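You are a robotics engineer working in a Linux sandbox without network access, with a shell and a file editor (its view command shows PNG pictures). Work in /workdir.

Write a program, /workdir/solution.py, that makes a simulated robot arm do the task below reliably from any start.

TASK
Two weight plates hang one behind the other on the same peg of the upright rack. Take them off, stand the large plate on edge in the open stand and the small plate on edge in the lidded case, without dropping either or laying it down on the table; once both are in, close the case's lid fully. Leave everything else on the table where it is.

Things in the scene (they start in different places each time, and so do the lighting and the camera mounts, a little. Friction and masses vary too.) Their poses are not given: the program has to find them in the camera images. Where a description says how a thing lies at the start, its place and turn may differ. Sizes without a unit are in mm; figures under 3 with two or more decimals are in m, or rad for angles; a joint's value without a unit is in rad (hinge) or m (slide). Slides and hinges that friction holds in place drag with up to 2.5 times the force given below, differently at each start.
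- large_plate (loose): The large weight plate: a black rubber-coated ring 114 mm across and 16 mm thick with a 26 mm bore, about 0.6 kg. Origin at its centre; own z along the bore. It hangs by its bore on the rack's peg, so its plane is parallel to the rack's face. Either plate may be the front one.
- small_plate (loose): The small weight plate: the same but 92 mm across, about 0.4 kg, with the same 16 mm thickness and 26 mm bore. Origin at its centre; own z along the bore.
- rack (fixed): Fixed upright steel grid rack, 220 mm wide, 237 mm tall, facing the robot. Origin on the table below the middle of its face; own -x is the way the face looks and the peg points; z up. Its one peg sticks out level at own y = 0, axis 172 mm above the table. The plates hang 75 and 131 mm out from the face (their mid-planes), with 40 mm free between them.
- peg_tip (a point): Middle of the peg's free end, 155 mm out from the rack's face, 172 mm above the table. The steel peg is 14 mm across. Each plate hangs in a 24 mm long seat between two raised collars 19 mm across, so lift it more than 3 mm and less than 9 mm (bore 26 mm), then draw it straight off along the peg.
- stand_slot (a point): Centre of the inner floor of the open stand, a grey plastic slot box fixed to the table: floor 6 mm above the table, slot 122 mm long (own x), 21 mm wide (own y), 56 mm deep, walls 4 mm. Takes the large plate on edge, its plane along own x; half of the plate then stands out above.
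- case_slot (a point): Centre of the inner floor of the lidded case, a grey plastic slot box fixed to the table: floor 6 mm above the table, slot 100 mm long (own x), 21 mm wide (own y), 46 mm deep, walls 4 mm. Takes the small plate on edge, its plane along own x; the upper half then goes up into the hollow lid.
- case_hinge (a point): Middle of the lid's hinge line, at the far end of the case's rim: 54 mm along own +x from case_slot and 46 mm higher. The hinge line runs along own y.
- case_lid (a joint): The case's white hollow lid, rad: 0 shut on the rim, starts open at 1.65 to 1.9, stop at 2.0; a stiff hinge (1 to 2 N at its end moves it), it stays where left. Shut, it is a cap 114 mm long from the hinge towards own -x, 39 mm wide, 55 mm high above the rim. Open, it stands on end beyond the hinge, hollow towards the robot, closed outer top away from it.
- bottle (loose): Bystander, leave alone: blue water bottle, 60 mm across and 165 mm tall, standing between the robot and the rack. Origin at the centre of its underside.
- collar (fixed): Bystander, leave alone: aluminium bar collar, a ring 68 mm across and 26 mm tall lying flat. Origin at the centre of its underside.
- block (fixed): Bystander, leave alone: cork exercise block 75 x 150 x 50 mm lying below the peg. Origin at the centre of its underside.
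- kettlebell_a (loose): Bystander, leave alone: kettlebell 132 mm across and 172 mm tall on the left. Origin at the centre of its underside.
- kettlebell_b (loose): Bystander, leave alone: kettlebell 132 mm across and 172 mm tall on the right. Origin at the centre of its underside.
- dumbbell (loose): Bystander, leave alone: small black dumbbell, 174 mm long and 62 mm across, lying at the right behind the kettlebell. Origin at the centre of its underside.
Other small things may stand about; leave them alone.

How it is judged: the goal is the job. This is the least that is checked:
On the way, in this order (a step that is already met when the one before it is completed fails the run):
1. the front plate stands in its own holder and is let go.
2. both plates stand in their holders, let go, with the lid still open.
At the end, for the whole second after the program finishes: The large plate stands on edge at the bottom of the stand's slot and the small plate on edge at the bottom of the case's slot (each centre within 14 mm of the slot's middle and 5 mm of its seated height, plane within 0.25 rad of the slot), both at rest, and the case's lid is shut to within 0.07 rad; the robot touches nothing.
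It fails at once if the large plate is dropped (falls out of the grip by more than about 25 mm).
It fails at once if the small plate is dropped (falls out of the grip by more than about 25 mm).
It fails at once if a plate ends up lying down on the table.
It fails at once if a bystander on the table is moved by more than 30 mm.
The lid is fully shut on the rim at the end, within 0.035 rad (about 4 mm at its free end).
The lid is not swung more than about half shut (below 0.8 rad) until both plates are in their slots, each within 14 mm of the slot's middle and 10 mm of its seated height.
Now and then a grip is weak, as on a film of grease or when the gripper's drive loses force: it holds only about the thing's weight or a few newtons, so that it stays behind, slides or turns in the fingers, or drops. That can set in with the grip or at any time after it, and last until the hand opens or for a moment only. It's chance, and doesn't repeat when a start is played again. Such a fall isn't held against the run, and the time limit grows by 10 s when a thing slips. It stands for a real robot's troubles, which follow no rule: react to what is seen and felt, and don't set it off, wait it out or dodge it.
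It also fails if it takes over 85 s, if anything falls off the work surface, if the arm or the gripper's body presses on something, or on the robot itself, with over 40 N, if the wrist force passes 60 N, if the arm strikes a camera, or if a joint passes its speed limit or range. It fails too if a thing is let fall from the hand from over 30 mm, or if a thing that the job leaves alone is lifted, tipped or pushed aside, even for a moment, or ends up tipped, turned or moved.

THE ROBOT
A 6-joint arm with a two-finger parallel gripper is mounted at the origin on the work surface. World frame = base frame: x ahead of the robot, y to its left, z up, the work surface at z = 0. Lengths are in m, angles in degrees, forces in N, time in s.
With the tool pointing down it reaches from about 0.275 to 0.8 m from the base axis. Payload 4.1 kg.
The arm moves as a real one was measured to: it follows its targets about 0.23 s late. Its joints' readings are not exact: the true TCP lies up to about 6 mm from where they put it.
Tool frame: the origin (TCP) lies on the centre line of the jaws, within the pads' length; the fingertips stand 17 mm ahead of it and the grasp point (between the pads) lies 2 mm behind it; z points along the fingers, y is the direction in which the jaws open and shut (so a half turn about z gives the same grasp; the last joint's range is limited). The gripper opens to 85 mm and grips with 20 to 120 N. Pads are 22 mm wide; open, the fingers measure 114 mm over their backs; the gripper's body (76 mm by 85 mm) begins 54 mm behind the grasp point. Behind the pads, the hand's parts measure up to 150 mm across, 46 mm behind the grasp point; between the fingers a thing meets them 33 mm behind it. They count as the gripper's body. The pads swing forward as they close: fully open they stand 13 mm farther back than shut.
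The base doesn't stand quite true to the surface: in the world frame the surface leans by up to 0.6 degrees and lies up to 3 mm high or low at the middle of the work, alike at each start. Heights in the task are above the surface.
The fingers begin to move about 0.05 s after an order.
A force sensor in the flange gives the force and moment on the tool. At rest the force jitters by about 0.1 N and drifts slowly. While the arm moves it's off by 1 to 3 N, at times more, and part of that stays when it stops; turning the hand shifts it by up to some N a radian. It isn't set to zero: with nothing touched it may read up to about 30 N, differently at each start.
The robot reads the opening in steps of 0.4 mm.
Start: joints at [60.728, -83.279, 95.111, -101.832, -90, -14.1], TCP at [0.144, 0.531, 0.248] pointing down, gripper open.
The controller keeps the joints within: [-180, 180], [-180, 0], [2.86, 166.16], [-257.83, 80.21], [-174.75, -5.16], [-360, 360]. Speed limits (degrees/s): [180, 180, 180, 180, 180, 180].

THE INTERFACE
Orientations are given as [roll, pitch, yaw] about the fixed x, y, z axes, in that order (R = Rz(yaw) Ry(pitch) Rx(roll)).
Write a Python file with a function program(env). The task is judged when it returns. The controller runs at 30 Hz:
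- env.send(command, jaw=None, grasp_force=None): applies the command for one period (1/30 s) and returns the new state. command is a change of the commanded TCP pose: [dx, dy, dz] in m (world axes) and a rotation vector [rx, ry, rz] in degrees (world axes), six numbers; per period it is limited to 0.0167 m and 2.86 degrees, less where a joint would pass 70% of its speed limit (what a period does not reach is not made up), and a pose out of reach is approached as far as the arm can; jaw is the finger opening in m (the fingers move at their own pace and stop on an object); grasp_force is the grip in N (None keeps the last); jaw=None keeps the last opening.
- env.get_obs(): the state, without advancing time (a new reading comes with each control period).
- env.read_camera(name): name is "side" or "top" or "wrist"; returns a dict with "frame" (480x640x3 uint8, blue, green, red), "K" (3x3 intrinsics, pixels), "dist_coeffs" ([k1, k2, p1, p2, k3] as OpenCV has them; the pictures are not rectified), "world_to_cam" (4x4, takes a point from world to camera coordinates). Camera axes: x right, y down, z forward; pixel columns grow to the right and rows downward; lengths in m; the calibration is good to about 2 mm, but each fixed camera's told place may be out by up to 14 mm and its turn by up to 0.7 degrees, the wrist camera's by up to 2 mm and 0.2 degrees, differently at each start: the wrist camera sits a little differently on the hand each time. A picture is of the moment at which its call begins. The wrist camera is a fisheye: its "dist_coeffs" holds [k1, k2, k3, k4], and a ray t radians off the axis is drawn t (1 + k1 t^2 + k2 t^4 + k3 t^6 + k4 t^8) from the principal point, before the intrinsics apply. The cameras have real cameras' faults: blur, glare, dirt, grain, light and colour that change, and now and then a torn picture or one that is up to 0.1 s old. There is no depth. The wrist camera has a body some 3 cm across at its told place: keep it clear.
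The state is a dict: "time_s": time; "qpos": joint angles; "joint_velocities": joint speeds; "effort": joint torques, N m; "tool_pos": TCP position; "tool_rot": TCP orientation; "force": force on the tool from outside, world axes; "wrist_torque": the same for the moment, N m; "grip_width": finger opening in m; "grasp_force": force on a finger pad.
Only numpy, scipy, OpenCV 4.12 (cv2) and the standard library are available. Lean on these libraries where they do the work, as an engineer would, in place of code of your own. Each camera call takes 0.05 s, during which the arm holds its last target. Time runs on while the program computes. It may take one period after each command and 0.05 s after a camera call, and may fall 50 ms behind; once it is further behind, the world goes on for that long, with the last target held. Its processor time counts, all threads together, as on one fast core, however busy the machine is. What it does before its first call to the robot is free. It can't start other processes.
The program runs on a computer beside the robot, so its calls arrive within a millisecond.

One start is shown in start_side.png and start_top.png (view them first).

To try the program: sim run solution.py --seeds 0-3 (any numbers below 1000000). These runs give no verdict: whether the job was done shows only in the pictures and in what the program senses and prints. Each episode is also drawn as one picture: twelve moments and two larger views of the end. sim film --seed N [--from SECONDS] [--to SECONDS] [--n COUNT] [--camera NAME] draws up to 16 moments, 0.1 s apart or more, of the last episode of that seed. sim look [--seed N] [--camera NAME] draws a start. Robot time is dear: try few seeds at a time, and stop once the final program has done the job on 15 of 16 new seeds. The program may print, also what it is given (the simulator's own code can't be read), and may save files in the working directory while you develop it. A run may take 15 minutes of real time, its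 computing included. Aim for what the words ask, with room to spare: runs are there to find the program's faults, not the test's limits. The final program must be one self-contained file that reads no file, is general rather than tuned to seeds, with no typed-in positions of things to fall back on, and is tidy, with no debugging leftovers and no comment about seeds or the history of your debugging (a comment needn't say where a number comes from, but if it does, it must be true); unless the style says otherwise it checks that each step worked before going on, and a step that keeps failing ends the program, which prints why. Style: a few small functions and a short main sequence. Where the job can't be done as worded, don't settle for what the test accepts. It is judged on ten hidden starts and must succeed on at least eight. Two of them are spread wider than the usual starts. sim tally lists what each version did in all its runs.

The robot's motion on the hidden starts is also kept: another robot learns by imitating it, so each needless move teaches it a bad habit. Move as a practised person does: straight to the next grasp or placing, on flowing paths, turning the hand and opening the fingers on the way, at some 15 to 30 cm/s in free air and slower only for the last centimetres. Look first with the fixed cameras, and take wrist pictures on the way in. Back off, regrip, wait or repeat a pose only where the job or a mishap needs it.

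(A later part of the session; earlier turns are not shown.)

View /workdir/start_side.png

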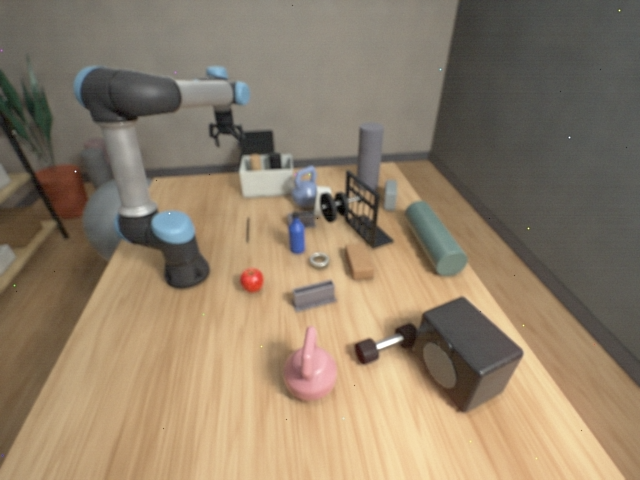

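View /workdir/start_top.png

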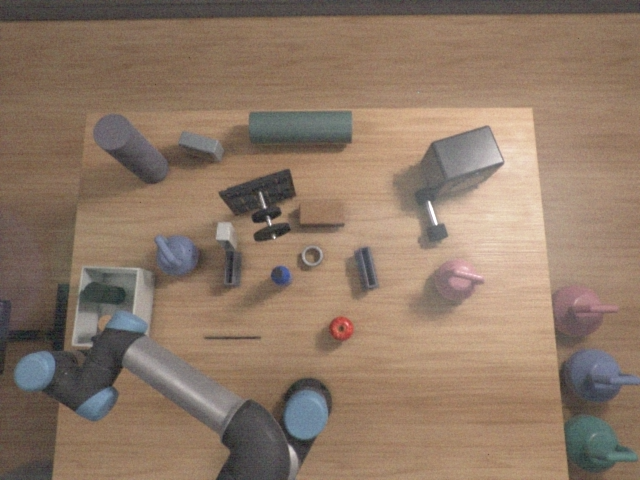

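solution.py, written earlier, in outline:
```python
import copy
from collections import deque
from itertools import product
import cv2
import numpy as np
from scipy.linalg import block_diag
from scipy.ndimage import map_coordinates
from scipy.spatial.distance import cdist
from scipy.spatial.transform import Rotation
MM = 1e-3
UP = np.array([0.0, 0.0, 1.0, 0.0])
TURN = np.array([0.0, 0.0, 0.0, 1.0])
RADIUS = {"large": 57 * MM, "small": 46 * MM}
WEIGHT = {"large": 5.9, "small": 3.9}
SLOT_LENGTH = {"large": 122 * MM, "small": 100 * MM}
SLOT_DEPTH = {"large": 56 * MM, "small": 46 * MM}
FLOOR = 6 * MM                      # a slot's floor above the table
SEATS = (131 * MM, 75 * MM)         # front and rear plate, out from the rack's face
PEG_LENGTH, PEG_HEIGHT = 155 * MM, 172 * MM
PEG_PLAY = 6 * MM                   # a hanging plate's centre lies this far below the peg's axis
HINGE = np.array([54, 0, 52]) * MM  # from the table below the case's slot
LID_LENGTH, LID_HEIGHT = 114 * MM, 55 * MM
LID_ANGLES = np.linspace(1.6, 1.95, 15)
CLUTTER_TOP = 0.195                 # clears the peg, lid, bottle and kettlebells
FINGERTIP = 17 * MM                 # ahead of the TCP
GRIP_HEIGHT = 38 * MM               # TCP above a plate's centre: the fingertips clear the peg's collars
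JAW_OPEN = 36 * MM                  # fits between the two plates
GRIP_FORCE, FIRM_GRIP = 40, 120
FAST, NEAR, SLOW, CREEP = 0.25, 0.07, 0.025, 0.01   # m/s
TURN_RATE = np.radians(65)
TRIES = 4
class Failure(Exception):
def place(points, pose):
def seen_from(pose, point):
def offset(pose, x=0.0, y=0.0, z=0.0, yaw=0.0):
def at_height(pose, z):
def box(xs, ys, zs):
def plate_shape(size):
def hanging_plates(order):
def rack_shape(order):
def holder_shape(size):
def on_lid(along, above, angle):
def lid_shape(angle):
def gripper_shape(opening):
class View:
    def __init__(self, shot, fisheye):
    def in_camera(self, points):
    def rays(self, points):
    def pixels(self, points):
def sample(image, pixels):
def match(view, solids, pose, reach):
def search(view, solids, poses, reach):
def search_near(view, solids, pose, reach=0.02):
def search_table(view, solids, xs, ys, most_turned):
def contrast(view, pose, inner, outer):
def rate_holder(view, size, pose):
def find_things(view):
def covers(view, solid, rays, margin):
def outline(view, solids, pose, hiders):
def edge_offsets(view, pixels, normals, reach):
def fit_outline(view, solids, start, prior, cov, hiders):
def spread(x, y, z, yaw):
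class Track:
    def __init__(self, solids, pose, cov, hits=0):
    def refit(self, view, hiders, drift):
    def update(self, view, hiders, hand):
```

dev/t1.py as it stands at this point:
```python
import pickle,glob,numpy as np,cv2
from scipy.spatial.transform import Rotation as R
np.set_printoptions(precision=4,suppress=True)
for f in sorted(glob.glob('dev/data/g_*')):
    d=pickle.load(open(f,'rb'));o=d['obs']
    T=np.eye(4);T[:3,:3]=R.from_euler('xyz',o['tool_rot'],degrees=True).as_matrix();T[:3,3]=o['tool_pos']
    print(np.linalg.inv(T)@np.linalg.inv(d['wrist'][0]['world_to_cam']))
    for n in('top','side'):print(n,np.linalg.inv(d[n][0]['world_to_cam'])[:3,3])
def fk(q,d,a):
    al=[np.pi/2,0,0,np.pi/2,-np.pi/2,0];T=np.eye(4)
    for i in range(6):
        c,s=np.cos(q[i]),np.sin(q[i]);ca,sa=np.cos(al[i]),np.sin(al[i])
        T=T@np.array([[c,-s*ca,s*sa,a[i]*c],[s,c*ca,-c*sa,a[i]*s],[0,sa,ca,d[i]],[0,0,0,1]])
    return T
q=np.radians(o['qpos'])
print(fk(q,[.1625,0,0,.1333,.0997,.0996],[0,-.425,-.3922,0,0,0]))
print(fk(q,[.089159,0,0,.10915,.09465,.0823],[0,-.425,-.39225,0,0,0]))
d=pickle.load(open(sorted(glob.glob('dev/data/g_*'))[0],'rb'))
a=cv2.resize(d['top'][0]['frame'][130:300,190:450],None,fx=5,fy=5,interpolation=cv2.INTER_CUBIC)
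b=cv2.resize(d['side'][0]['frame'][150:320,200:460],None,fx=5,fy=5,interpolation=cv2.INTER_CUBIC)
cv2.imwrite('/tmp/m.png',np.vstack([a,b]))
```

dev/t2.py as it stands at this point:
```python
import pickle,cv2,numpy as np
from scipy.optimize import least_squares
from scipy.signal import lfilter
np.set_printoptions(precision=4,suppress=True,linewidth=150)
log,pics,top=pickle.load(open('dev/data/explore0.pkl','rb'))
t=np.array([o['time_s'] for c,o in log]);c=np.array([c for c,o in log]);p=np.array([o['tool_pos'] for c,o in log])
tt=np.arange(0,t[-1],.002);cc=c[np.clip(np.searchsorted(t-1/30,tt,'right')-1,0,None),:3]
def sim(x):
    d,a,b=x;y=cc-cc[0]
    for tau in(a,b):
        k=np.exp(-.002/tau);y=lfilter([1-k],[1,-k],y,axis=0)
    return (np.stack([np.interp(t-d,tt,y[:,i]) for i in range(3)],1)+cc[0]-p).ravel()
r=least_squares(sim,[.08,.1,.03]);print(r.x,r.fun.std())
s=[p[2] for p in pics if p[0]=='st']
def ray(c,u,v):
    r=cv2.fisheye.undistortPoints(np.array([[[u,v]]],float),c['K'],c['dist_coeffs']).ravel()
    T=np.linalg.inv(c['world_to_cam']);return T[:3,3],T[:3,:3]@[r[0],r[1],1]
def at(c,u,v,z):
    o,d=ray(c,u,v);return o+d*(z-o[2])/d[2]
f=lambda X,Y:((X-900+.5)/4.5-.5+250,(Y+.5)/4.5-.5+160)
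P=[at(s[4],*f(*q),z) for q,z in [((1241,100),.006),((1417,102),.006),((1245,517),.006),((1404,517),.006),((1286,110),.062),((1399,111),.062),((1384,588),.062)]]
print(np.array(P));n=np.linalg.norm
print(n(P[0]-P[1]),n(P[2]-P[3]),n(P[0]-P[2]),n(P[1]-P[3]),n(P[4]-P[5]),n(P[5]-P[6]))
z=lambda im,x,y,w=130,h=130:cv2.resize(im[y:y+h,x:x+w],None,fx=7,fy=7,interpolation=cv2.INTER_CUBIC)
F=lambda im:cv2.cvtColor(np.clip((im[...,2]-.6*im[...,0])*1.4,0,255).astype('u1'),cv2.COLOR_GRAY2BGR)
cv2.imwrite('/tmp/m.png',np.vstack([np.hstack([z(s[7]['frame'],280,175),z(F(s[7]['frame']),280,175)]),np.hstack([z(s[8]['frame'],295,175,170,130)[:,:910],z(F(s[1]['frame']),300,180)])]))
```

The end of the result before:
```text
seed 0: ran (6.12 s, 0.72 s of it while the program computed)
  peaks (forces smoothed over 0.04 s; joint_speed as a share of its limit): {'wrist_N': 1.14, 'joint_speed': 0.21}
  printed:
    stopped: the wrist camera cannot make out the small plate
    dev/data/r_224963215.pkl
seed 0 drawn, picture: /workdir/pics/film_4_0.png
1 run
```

```bash
cd /workdir; cat > dev/show.py <<'E'
import sys,pickle,glob,os;sys.path.insert(0,'.')
from solution import *
np.set_printoptions(precision=1,suppress=True,linewidth=190)
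f=sorted(glob.glob('dev/data/r_*'),key=os.path.getmtime)[int(sys.argv[1])] if len(sys.argv[1])<4 else glob.glob('dev/data/r_*'+sys.argv[1]+'*')[0]
log,pics,marks,fits=pickle.load(open(f,'rb'));U=np.array([1e3,1e3,1e3,57.3])
t0,t1=(float(sys.argv[2]),float(sys.argv[3])) if len(sys.argv)>2 else (0,99)
T=lambda k:log[min(max(k-1,0),len(log)-1)][3]
print(f,[(n,round(T(k)['time_s'],1)) for n,k in marks])
out=[]
for i,(n,k,sh,_) in enumerate(pics):
    o=T(k)
    if n!='wrist' or not t0<=o['time_s']<=t1:continue
    v=View(sh,True);im=cv2.resize(sh['frame'][110:330,210:470],None,fx=1.5,fy=1.5,interpolation=cv2.INTER_CUBIC)
    print(i,'t %.2f'%o['time_s'],o['tool_pos']*1e3,'%.0f'%o['tool_rot'][2],end='')
    for (j,tc,sol,st,pr,cov,hid,(p,c,a)) in fits:
        if j!=i:continue
        v.to_cam=tc;print(' |',p*U,'%.2f'%a,end='')
        pts,_,vis=outline(v,sol,p,hid)
        if vis:
            for q in v.pixels(place(pts,p)):cv2.circle(im,tuple(((q-[210,110]+.5)*1.5-.5).round().astype(int)),0,(0,255,0) if a>.6 else(0,0,255),-1)
    print();cv2.putText(im,'%d %.1f'%(i,o['time_s']),(5,20),0,.6,(0,0,255),2);out.append(im)
if out:
  out=out[::max(1,-(-len(out)//20))];out+=[out[0]*0]*(-len(out)%5)
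  cv2.imwrite('/tmp/m.png',np.vstack([np.hstack(out[i:i+5]) for i in range(0,len(out),5)]))
E
python3 dev/show.py -1
```

View /tmp/m.png

```text
dev/data/r_224963215.pkl [('take_plate', 0.8), ('grip_plate', 3.4)]
1 t 0.85 [143.9 530.8 248.3] 75
2 t 0.85 [143.9 530.8 248.3] 75
3 t 1.10 [148.1 526.4 248.6] 75
4 t 1.35 [173.3 500.6 251.1] 76
5 t 1.60 [213.7 458.7 255. ] 77
6 t 1.85 [256.3 413.9 259. ] 78
7 t 2.10 [299.  368.8 263. ] 80 | [498.4 230.4   2.9 -10.5] 0.97
8 t 2.35 [341.7 323.6 267. ] 80 | [497.7 230.5   3.8 -10.4] 0.93
9 t 2.60 [384.  277.9 271. ] 81 | [497.8 231.    3.1 -10.4] 0.90
10 t 2.85 [425.8 231.8 275.1] 82 | [497.4 230.5   2.6 -10.3] 0.71
11 t 3.10 [467.6 185.6 279.3] 82 | [498.  229.3   1.7 -10.3] 0.86
12 t 3.35 [509.4 139.3 283.4] 83 | [497.8 228.5   1.2 -10.1] 0.90
13 t 3.60 [550.3  93.9 287.1] 83
14 t 3.85 [574.   66.6 276.4] 83 | [707.5  48.3   1.3  -5.1] 0.63
15 t 4.10 [578.7  61.1 251.1] 83 | [706.1  48.    5.   -5.7] 0.54
16 t 4.10 [578.7  61.1 251.1] 83 | [706.2  48.2   4.1  -5.7] 0.49
17 t 4.23 [579.   60.6 243.5] 83
18 t 4.32 [579.1  60.4 241.3] 83
19 t 4.40 [579.2  60.4 240.1] 83
20 t 4.48 [579.2  60.4 239.6] 83
21 t 4.57 [579.2  60.3 239.3] 83
22 t 4.65 [579.2  60.3 239.1] 83
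23 t 4.73 [579.2  60.3 239.1] 83
```

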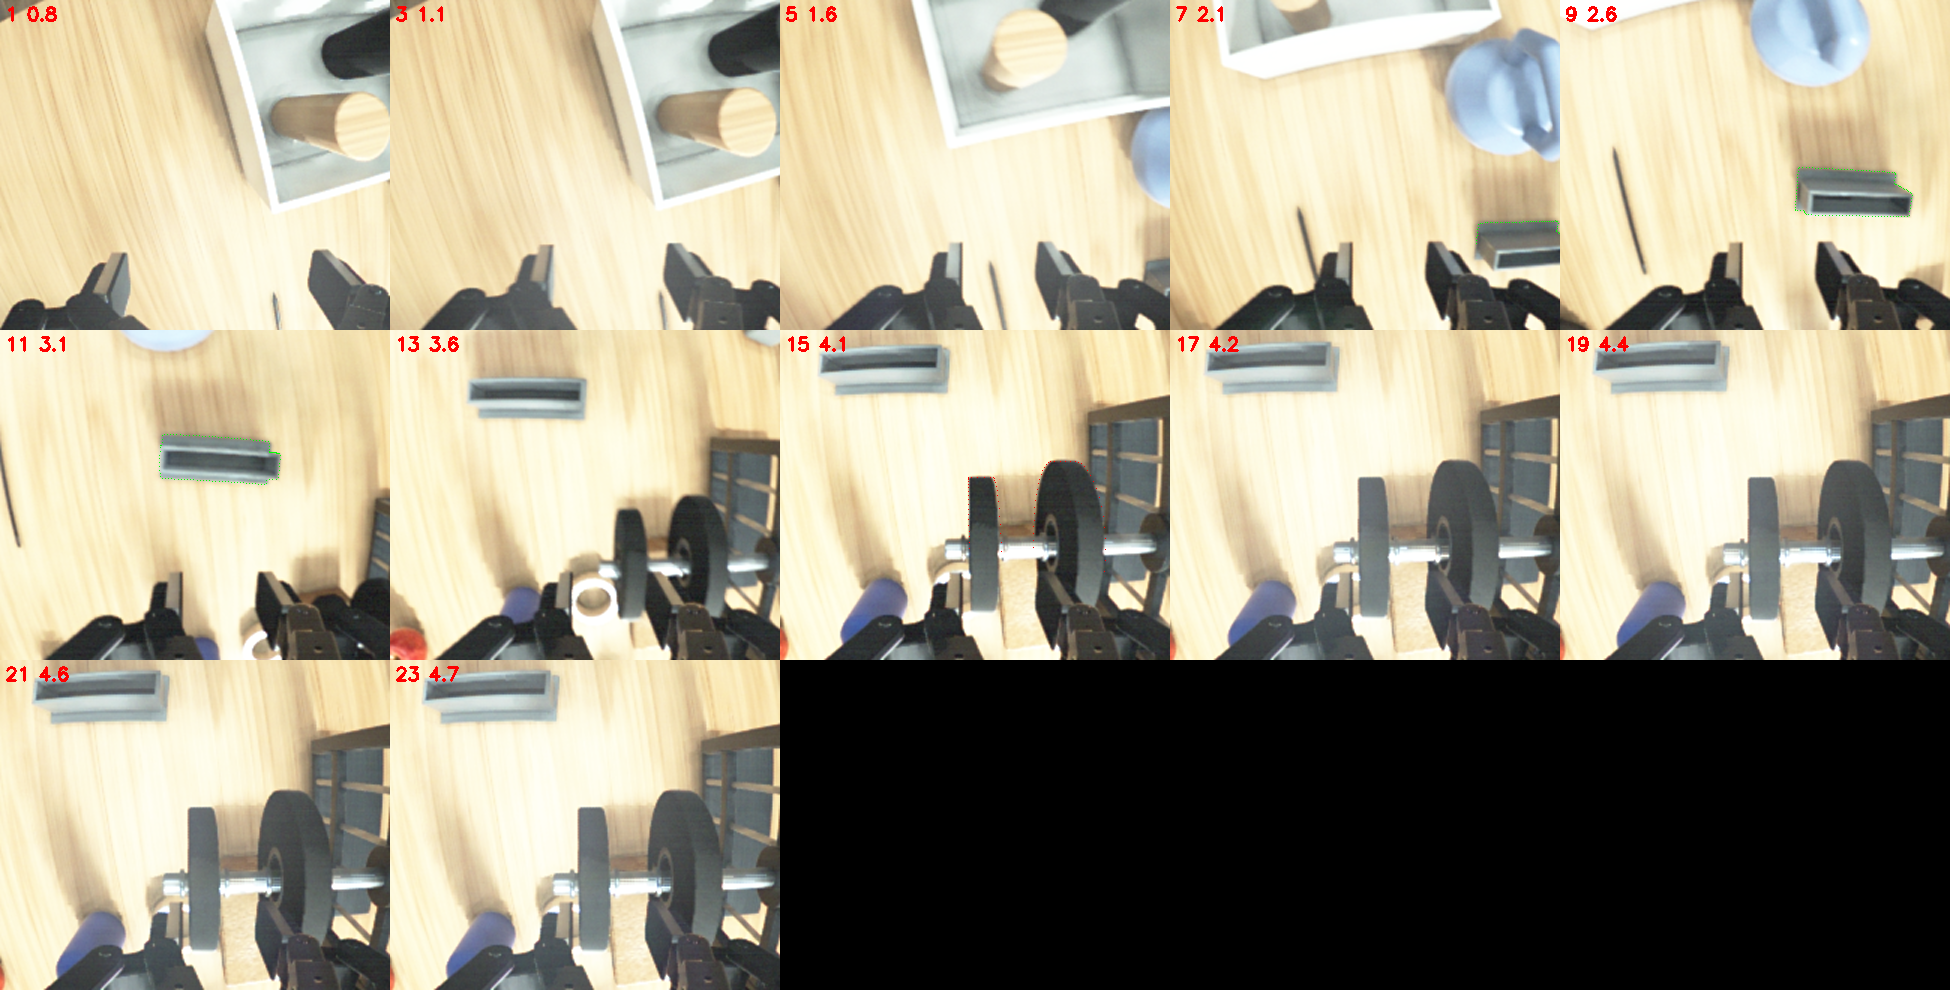

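```bash
cd /workdir; cat > dev/t5.py <<'E'
import sys,pickle,glob,os;sys.path.insert(0,'.')
from solution import *
np.set_printoptions(precision=1,suppress=True,linewidth=190)
U=np.array([1e3,1e3,1e3,57.3])
log,pics,marks,fits=pickle.load(open('dev/data/r_224963215.pkl','rb'))
ex=pickle.load(open('dev/data/explore0.pkl','rb'))[1]
rack=np.array([.706,.048,.004,np.radians(-5.7)]);out=[]
for sh,o in [(pics[i][2],log[pics[i][1]-1][3]) for i in(14,20)]+[(ex[i][2],ex[i][1]) for i in (9,10,11)]:
    v=View(sh,True);hand=np.r_[o['tool_pos'],np.radians(o['tool_rot'][2])];w=o['grip_width']*500
    hid=[place(box((-12,12),(s*w,s*(w+16)),(-18,40)),hand) for s in(1,-1)]+[place(box((-20,20),(-75,75),(22,110)),hand)]
    im=cv2.resize(sh['frame'][160:320,270:440],None,fx=5,fy=5,interpolation=cv2.INTER_CUBIC)
    for size,seat in(('small',.131),('large',.075)):
        p=offset(rack,-seat,0,.166)
        q,c,a=fit_outline(v,[plate_shape(size)],p,p,spread(5,5,5,3),hid)
        pts,n,_=outline(v,[plate_shape(size)],q,hid);px=v.pixels(place(pts,q));f,wt=edge_offsets(v,px,n,2)
        print(size,seen_from(rack,q)*1e3,(q-rack)[3]*57.3,a,np.median(f))
        for b,nn,ff,ww in zip(px,n,f,wt):
            P=lambda x:tuple(((x-[270,160]+.5)*5-.5).round().astype(int))
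            cv2.line(im,P(b),P(b+nn*ff*4),(0,255,0) if ww else (0,0,255),1);cv2.circle(im,P(b),1,(255,0,0),-1)
    out.append(im)
cv2.imwrite('/tmp/m.png',np.vstack([np.hstack(out[:2]),np.hstack(out[3:])]))
E
python3 dev/t5.py
```

View /tmp/m.png

```text
small [-130.5   -1.4  158.6] -0.16151054468459256 0.8958333333333334 -0.7070065885782242
large [-72.8  -0.8 162.9] 0.13507908490996576 0.6585365853658537 -0.33027297258377075
small [-131.    -0.2  159.5] -0.44766197852754613 0.9047619047619048 -0.5924990475177765
large [-72.4  -0.2 161.4] -0.06903994137996222 0.6842105263157895 -0.22388965636491776
small [-131.5   -1.1  160. ] -0.2671630114269042 0.9285714285714286 -0.3217075243592262
large [-73.5  -0.9 160.1] 0.32682167723456057 0.9245283018867925 -0.4881978463381529
small [-131.6    0.   162.3] -0.5005710591696694 0.8918918918918919 -0.24120071530342102
large [-72.8  -0.5 161. ] 0.32003430515613995 0.7906976744186046 -0.38521435111761093
small [-132.7   -1.2  162.5] -0.1462538982565003 0.7659574468085106 -0.17897655069828033
large [-76.1  -0.7 163.3] -0.40143872539590586 0.8648648648648649 -0.21740611642599106
```

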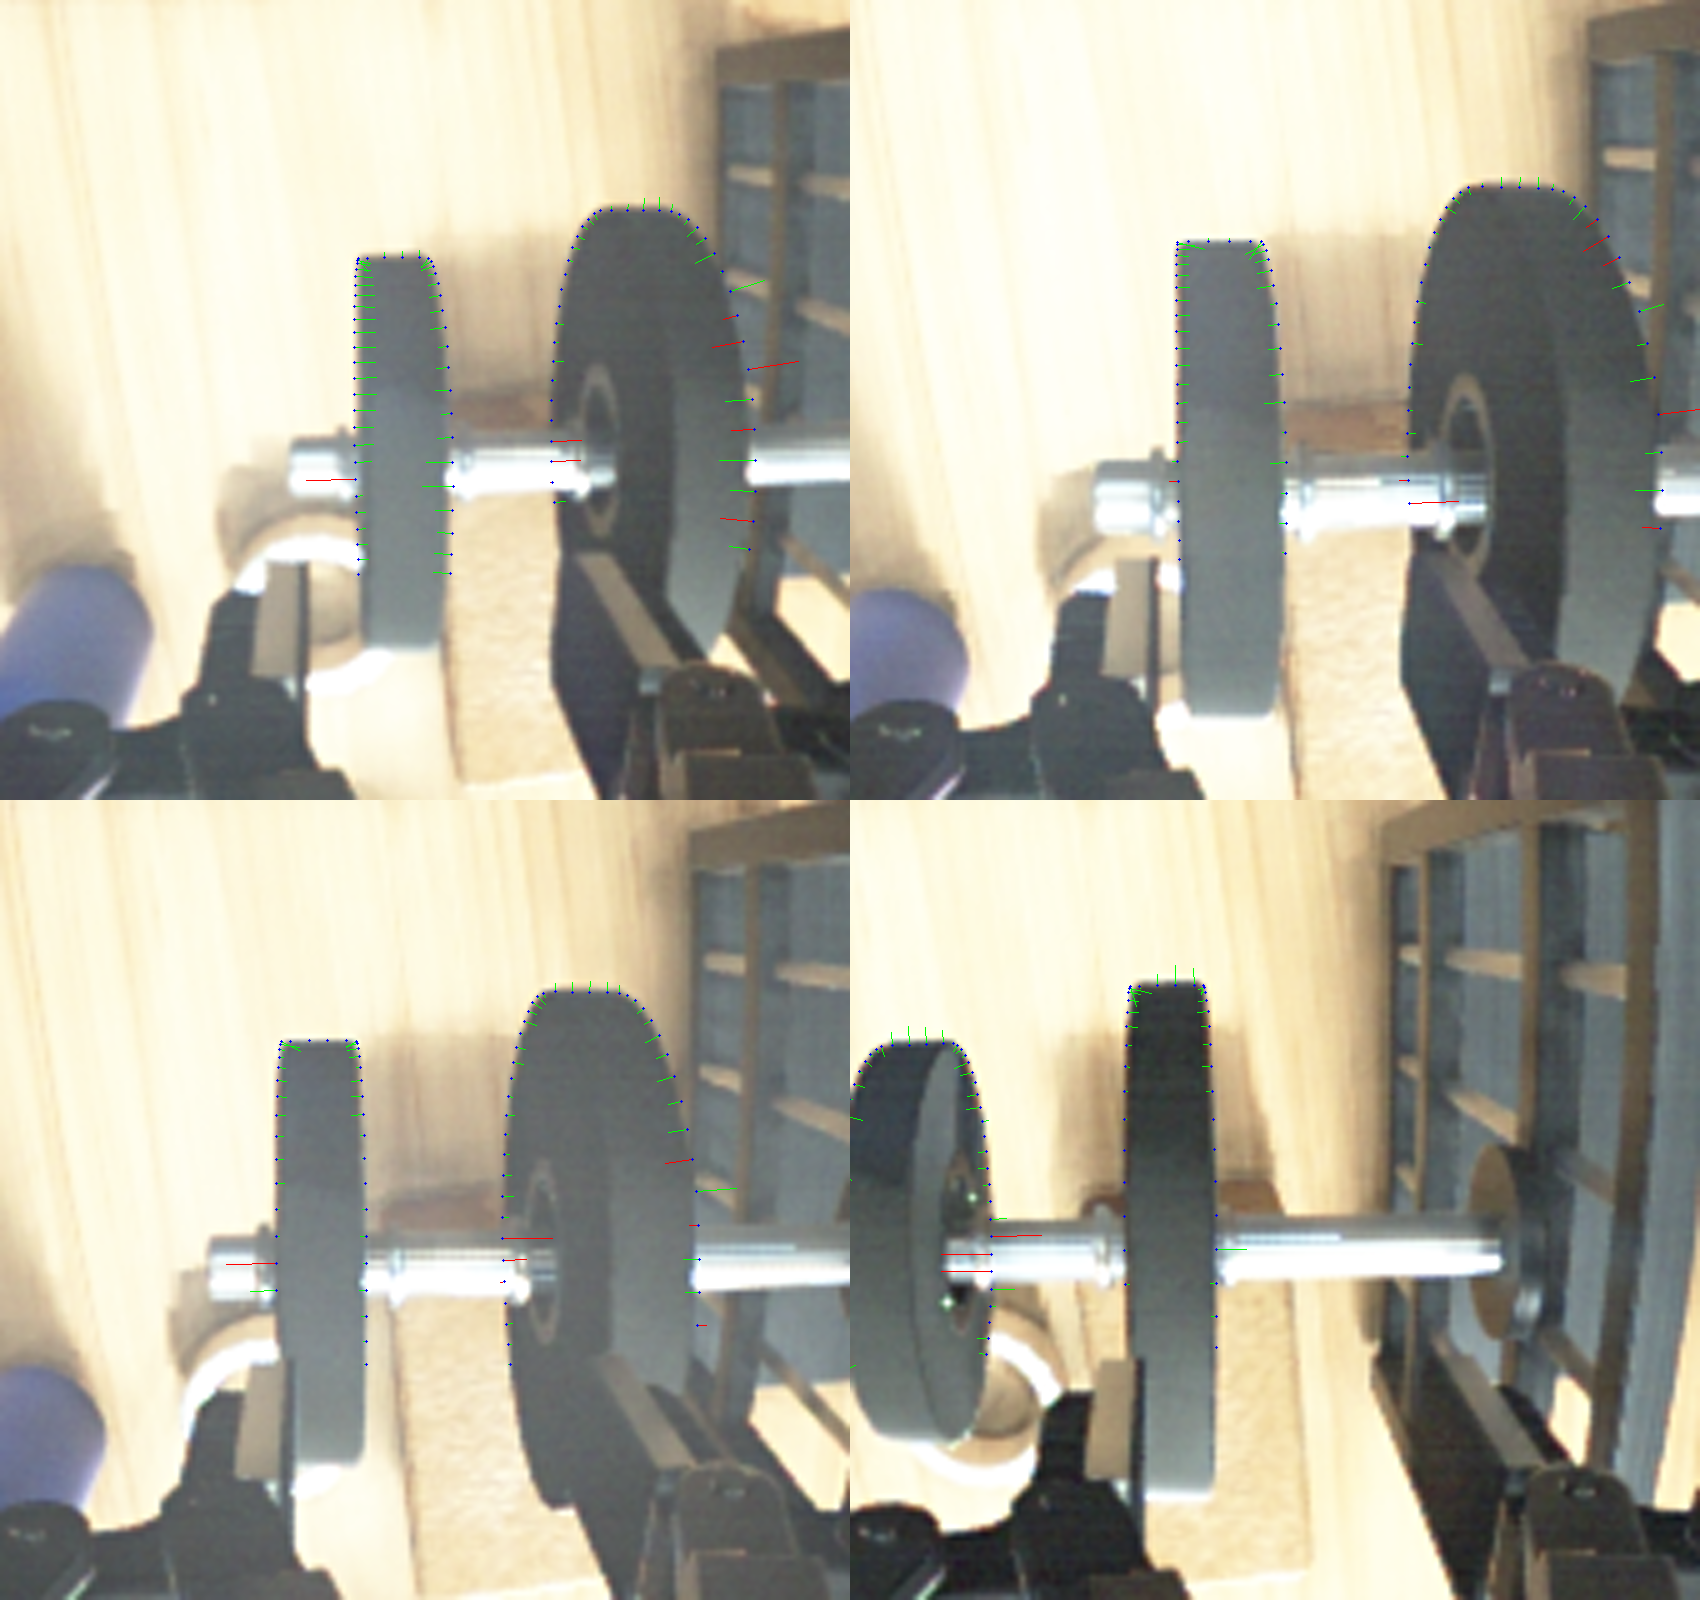

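```bash
cd /workdir; cat > dev/t6.py <<'E'
import sys,pickle,glob,os;sys.path.insert(0,'.')
from solution import *
from scipy.optimize import least_squares
np.set_printoptions(precision=2,suppress=True,linewidth=190)
log,pics,marks,fits=pickle.load(open('dev/data/r_224963215.pkl','rb'))
ex=pickle.load(open('dev/data/explore0.pkl','rb'))[1]
def mk(sh,g):
    v=View(sh,True);f=(sh['frame'].astype('f4')/255)**g*255
    v.wood=cv2.GaussianBlur(f[...,2]-.6*f[...,0],(0,0),.7);return v
def bundle(shots,model,x0,g,hx=lambda:[]):
    V=[]
    for sh,o in shots:
        hand=np.r_[o['tool_pos'],np.radians(o['tool_rot'][2])];w=o['grip_width']*500
        V.append((mk(sh,g),[place(box((-12,12),(s*w,s*(w+16)),(-18,40)),hand) for s in(1,-1)]+[place(box((-20,20),(-75,75),(22,110)),hand)]+hx()))
    x=np.r_[x0,np.zeros(len(V))];n=len(x0)
    def res(x,M=None):
        sol,p=model(x[:n]);r=[]
        for i,((v,h),(q,nn,w)) in enumerate(zip(V,M)):
            H=[]
            d=[]
            for s in sol:
                P=v.rays(place(s,p));hull=P[cv2.convexHull(P.astype('f4'),returnPoints=False).ravel()]
                e=np.roll(hull,-1,0)-hull;ow=np.c_[e[:,1],-e[:,0]]/np.linalg.norm(e,axis=1,keepdims=True)
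                d.append(np.max(q@ow.T-np.sum(hull*ow,1),1))
            r.append((np.min(d,0)*214/(1+(q**2).sum(1))**.75-x[n+i])*w)
        return np.concatenate(r)
    for reach in(4,3,2):
        sol,p=model(x[:n]);M=[]
        for v,h in V:
            pts,nn,_=outline(v,sol,p,h);px=v.pixels(place(pts,p));f,w=edge_offsets(v,px,nn,reach)
            M.append((cv2.fisheye.undistortPoints((px+nn*f[:,None])[None],v.K,v.dist)[0],nn,w))
        r=least_squares(res,x,args=(M,),loss='cauchy',f_scale=.4,diff_step=None);x=r.x
    print(g,x[:n],x[n:],np.median(np.abs(r.fun)))
A=[(pics[i][2],log[pics[i][1]-1][3]) for i in(13,14,15,20)]+[(ex[i][2],ex[i][1]) for i in (8,9,10,11)]
def rack(x):return [plate_shape('small')+[-.131,0,.166],plate_shape('large')+[-.075+x[4]*1e-3,0,.166+x[5]*1e-3]],np.r_[x[:3]*1e-3,x[3]/57.3]
def hold(size):
  def m(x):
    s=holder_shape(size);L=SLOT_LENGTH[size]*500+4
    return [s[0],box((-L-x[4],L+x[4]),(-x[5],x[5]),(0,x[6]))],np.r_[x[:3]*1e-3,x[3]/57.3]
  return m
for g in(1,1.5,2.2):
    bundle(A,rack,[706,48,2,-5.7,0,0],g)
    bundle([(ex[i][2],ex[i][1]) for i in range(4,12)],hold('large'),[498,229,2,-10,2,27.5,6],g)
    bundle([(ex[i][2],ex[i][1]) for i in range(12,17)],hold('large'),[497,232,2,-10,2,27.5,6],g)
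    bundle([(ex[i][2],ex[i][1]) for i in range(17,21)],hold('small'),[487,-346,2,6,2,27.5,6],g,lambda:[place(np.vstack([lid_shape(1.6),lid_shape(1.9)]),np.array([.487,-.346,0,.1]))])
E
python3 dev/t6.py
```

```text
1 [705.75  48.96   6.17  -5.76  -0.37   2.  ] [-1.52 -1.17 -0.95 -1.02 -1.01 -0.94 -0.85 -0.83] 0.264390502835243
1 [497.81 228.88  -1.22 -10.08   3.08  27.8    3.76] [-0.48 -0.25 -0.18 -0.07  0.02  0.12  0.06 -0.03] 0.19496890233534336
1 [498.3  232.63   1.22  -9.73   4.16  27.57   7.45] [-0.2  -0.27 -0.09 -0.2  -0.21] 0.18851829646226134
1 [ 490.63 -345.67   10.1     6.13    8.35   29.31   -5.32] [-2.05 -1.55 -0.95 -1.3 ] 0.18719547216949772
1.5 [705.75  49.02   6.29  -5.78  -0.34   1.51] [-1.33 -1.12 -0.9  -1.   -0.89 -0.88 -0.81 -0.73] 0.24846659911920269
1.5 [497.71 228.92  -1.38 -10.05   3.2   27.83   3.47] [-0.34 -0.15 -0.12 -0.04  0.03  0.15  0.1  -0.01] 0.19144251133993007
1.5 [498.53 232.67   0.84  -9.74   4.39  27.61   6.24] [-0.12 -0.15 -0.01 -0.09 -0.14] 0.17389644632390078
1.5 [ 490.64 -345.69   11.17    6.26    8.8    29.65   -7.11] [-2.2  -1.66 -1.16 -1.64] 0.14797181017193584
2.2 [705.74  49.     6.16  -5.81  -0.24   1.1 ] [-1.05 -1.01 -0.8  -0.93 -0.73 -0.76 -0.74 -0.63] 0.23189768774335917
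2.2 [497.48 228.99  -1.18 -10.     3.58  28.     2.2 ] [-0.31 -0.08 -0.06 -0.04  0.04  0.16  0.11 -0.01] 0.17834577137622507
2.2 [498.46 232.73   0.56  -9.79   4.38  27.57   5.86] [ 0.02 -0.08  0.13  0.04 -0.  ] 0.18687030865302828
2.2 [ 490.65 -345.73   11.8     6.29    8.77   29.52   -8.95] [-2.16 -1.43 -1.01 -1.61] 0.10758809902305057
```

```bash
cd /workdir; python3 - <<'E'
s=open('dev/t6.py').read()
s=s[:s.index('for g in(1,1.5')]
s=s.replace("return np.concatenate(r)","return np.concatenate(r+[x[n:]*BW])")
s+='''
def ps(r,t):
    a=np.linspace(0,2*np.pi,60,endpoint=False);rim=r*np.c_[0*a,np.cos(a),np.sin(a)]
    return np.vstack([rim-[t,0,0],rim+[t,0,0]])*1e-3
def rack(x):return [ps(46+x[6],8+x[7])+[-.131,0,.166],ps(57+x[6],8+x[7])+[-.075+x[4]*1e-3,0,.166+x[5]*1e-3]],np.r_[x[:3]*1e-3,x[3]/57.3]
for BW in(0.01,3):
  for g in(1,2.2):bundle(A,rack,[706,48,2,-5.7,0,0,0,0],g)
'''
open('dev/t7.py','w').write(s)
E
python3 dev/t7.py
```

```text
1 [706.02  50.07   8.89  -5.74  -0.3   -0.09  -3.06  -2.2 ] [0.8  1.11 1.49 1.62 0.98 1.05 1.59 1.51] 0.16370359572230092
2.2 [706.05  49.98   8.54  -5.77  -0.26  -0.47  -2.85  -2.06] [1.17 1.16 1.5  1.55 1.15 1.09 1.5  1.52] 0.12144381520507995
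1 [705.95  49.85   8.09  -5.71  -0.4    0.53  -1.91  -1.14] [-0.26  0.03  0.34  0.29  0.04  0.1   0.42  0.48] 0.21336312564464102
2.2 [705.91  49.81   7.81  -5.75  -0.36   0.21  -1.57  -0.88] [-0.02 -0.04  0.17  0.11  0.1   0.05  0.22  0.37] 0.1693846033705846
```

```bash
cd /workdir; cat > dev/touch.py <<'E'
import pickle,numpy as np
S={'__name__':'sol'};exec(open('/workdir/solution.py').read(),S);globals().update({k:v for k,v in S.items() if k not in('program','__name__')})
def program(env):
    arm=Arm(env);pics=[];rack=np.array([.706,.0485,0,np.radians(-5.7)])
    def snap(p):
        arm.go(p,.2,within=.0003);pics.append((env.read_camera('wrist'),env.get_obs()))
    def touch(p,name):
        arm.go(p+.012*UP,.1,within=.001);arm.tare();L=[]
        def w():
            L.append((arm.pose[2]*1e3,arm.command[2]*1e3,arm.force[2]));return arm.force[2]>6
        arm.go(p-.012*UP,.008,w,within=.001)
        for _ in range(10):arm.step(arm.trail[-1],.1);w()
        print(name,p[2],np.round(L[-22:],1).tolist());arm.go(p+.04*UP,.1)
    arm.jaw=0.0
    P=lambda x,y,z:offset(rack,x,y,z,np.pi/2)
    for q in((-.19,0,.28),(-.131,-.05,.27),(-.131,0,.31),(-.131,0,.26)):snap(P(*q))
    touch(P(-.131,0,.229),'small');snap(P(-.075,0,.28));touch(P(-.075,0,.24),'large');arm.go(P(-.075,0,.29),.2)
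    st=np.array([.498,.230,0,np.radians(-10)])
    arm.go(offset(st,0,0,.28,np.pi/2),.25);touch(offset(st,0,0.0,.079,np.pi/2)*[1,1,1,1]+np.r_[place([0,.0125,0],st*[0,0,0,1]),0],'rim')
    pickle.dump(pics,open('dev/data/touch.pkl','wb'))
E
sim run dev/touch.py --seeds 0
```

```text
seed 0: ran (20.92 s)
  peaks (forces smoothed over 0.04 s; joint_speed as a share of its limit): {'wrist_N': 16.29, 'joint_speed': 0.17}
  printed:
    small 0.229 [[236.5, 234.7, 0.2], [236.2, 234.4, 0.4], [236.0, 234.1, -0.1], [235.7, 233.9, -0.1], [235.4, 233.6, 0.1], [235.1, 233.3, -0.0], [234.9, 233.1, -0.0], [234.6, 232.8, 0.0], [234.4, 232.5, 1.1], [234.2, 232.3, 3.6], [234.1, 232.0, 5.4], [234.0, 231.7, 7.2], [233.8, 234.0, 10.8], [233.9, 234.0, 9.6], [233.9, 234.0, 7.8], [234.0, 234.0, 6.4], [234.0, 234.0, 5.6], [234.0, 234.0, 4.9], [234.1, 234.0, 4.0], [234.1, 234.0, 3.5], [234.1, 234.0, 3.2], [234.1, 234.0, 2.8]]
    large 0.24 [[248.0, 246.2, 0.3], [247.7, 245.9, 0.4], [247.5, 245.7, 0.1], [247.2, 245.4, 0.3], [247.0, 245.1, 0.6], [246.7, 244.9, 0.4], [246.4, 244.6, 0.2], [246.2, 244.3, 0.4], [245.9, 244.1, 0.9], [245.7, 243.8, 3.5], [245.6, 243.5, 5.0], [245.5, 243.3, 6.9], [245.4, 245.5, 9.9], [245.4, 245.5, 9.0], [245.5, 245.5, 7.6], [245.5, 245.5, 6.2], [245.6, 245.5, 5.4], [245.6, 245.5, 4.4], [245.6, 245.5, 3.9], [245.7, 245.5, 3.3], [245.7, 245.5, 2.9], [245.7, 245.5, 2.8]]
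    rim 0.079 [[85.9, 84.1, 0.8], [85.7, 83.9, 1.0], [85.4, 83.6, 1.0], [85.2, 83.3, 0.7], [84.9, 83.1, 0.3], [84.6, 82.8, 0.6], [84.3, 82.5, 0.6], [84.1, 82.3, 0.5], [83.8, 82.0, 0.7], [83.5, 81.7, 0.5], [83.3, 81.5, 4.4], [83.2, 81.2, 9.8], [83.0, 83.2, 16.7], [83.1, 83.2, 15.7], [83.1, 83.2, 13.2], [83.2, 83.2, 11.2], [83.2, 83.2, 9.4], [83.2, 83.2, 8.0], [83.3, 83.2, 6.7], [83.3, 83.2, 6.1], [83.3, 83.2, 5.3], [83.3, 83.2, 4.9]]
seed 0 drawn, picture: /workdir/pics/film_5_0.png
1 run
```

```bash
cd /workdir; python3 - <<'E'
s=open('dev/t7.py').read()
s=s[:s.index('for BW in')]
s+='''
B=pickle.load(open('dev/data/touch.pkl','rb'))
for BW in(0.01,3):
  for g in(1,2.2):bundle(B,rack,[706,48,4,-5.7,0,0,0,0],g)
def rack(x):return [ps(46,8)+[-.131,0,.166],ps(57,8)+[-.075,0,.166]],np.r_[x[:3]*1e-3,x[3]/57.3]
BW=.01
for g in(1,2.2):bundle(B,rack,[706,48,4,-5.7],g)
cv2.imwrite('/tmp/m.png',np.hstack([cv2.resize(B[i][0]['frame'][170:310,x:x+130],None,fx=7,fy=7,interpolation=cv2.INTER_CUBIC) for i,x in((0,340),(3,300))]))
f=B[3][0]['frame'];print(f[222,320:356].T)
'''
open('dev/t8.py','w').write(s)
E
python3 dev/t8.py
```

View /tmp/m.png

```text
1 [705.93  49.14   6.14  -5.75  -0.03   0.83  -1.3   -1.29] [0.23 0.33 0.17 0.31 0.17] 0.1669031673271057
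2.2 [705.89  49.26   6.04  -5.75  -0.16   1.13  -1.04  -1.01] [0.19 0.23 0.08 0.14 0.23] 0.14117527403753377
1 [705.87  49.12   6.22  -5.77  -0.06   0.73  -1.09  -1.07] [-0.02  0.04 -0.01  0.04 -0.04] 0.16075322139425927
2.2 [705.85  49.22   5.99  -5.75  -0.13   1.04  -0.85  -0.87] [ 0.03  0.05 -0.04 -0.02  0.04] 0.14411039662265862
1 [705.68  48.98   6.18  -5.83] [-1.24 -1.07 -0.99 -1.17 -1.14] 0.1596336459465349
2.2 [705.69  49.04   6.05  -5.8 ] [-0.9  -0.84 -0.8  -0.97 -0.8 ] 0.1457646691531857
[[234 235 230 228 232 235 234 232 229 227 222 220 224 222 223 224 226 226 210 136 111 113 116 117 118 119 117 115 116 117 115 119 117 113 113 112]
 [252 252 250 250 252 252 252 252 251 250 247 246 249 247 247 248 250 251 240 149 108 109 111 111 113 114 112 111 114 113 109 112 110 106 110 112]
 [254 255 254 254 254 254 254 254 254 254 253 253 254 253 253 253 254 255 252 166 108 103 104 107 109 106 106 105 105 105 103 107 106 104 105 106]]
```

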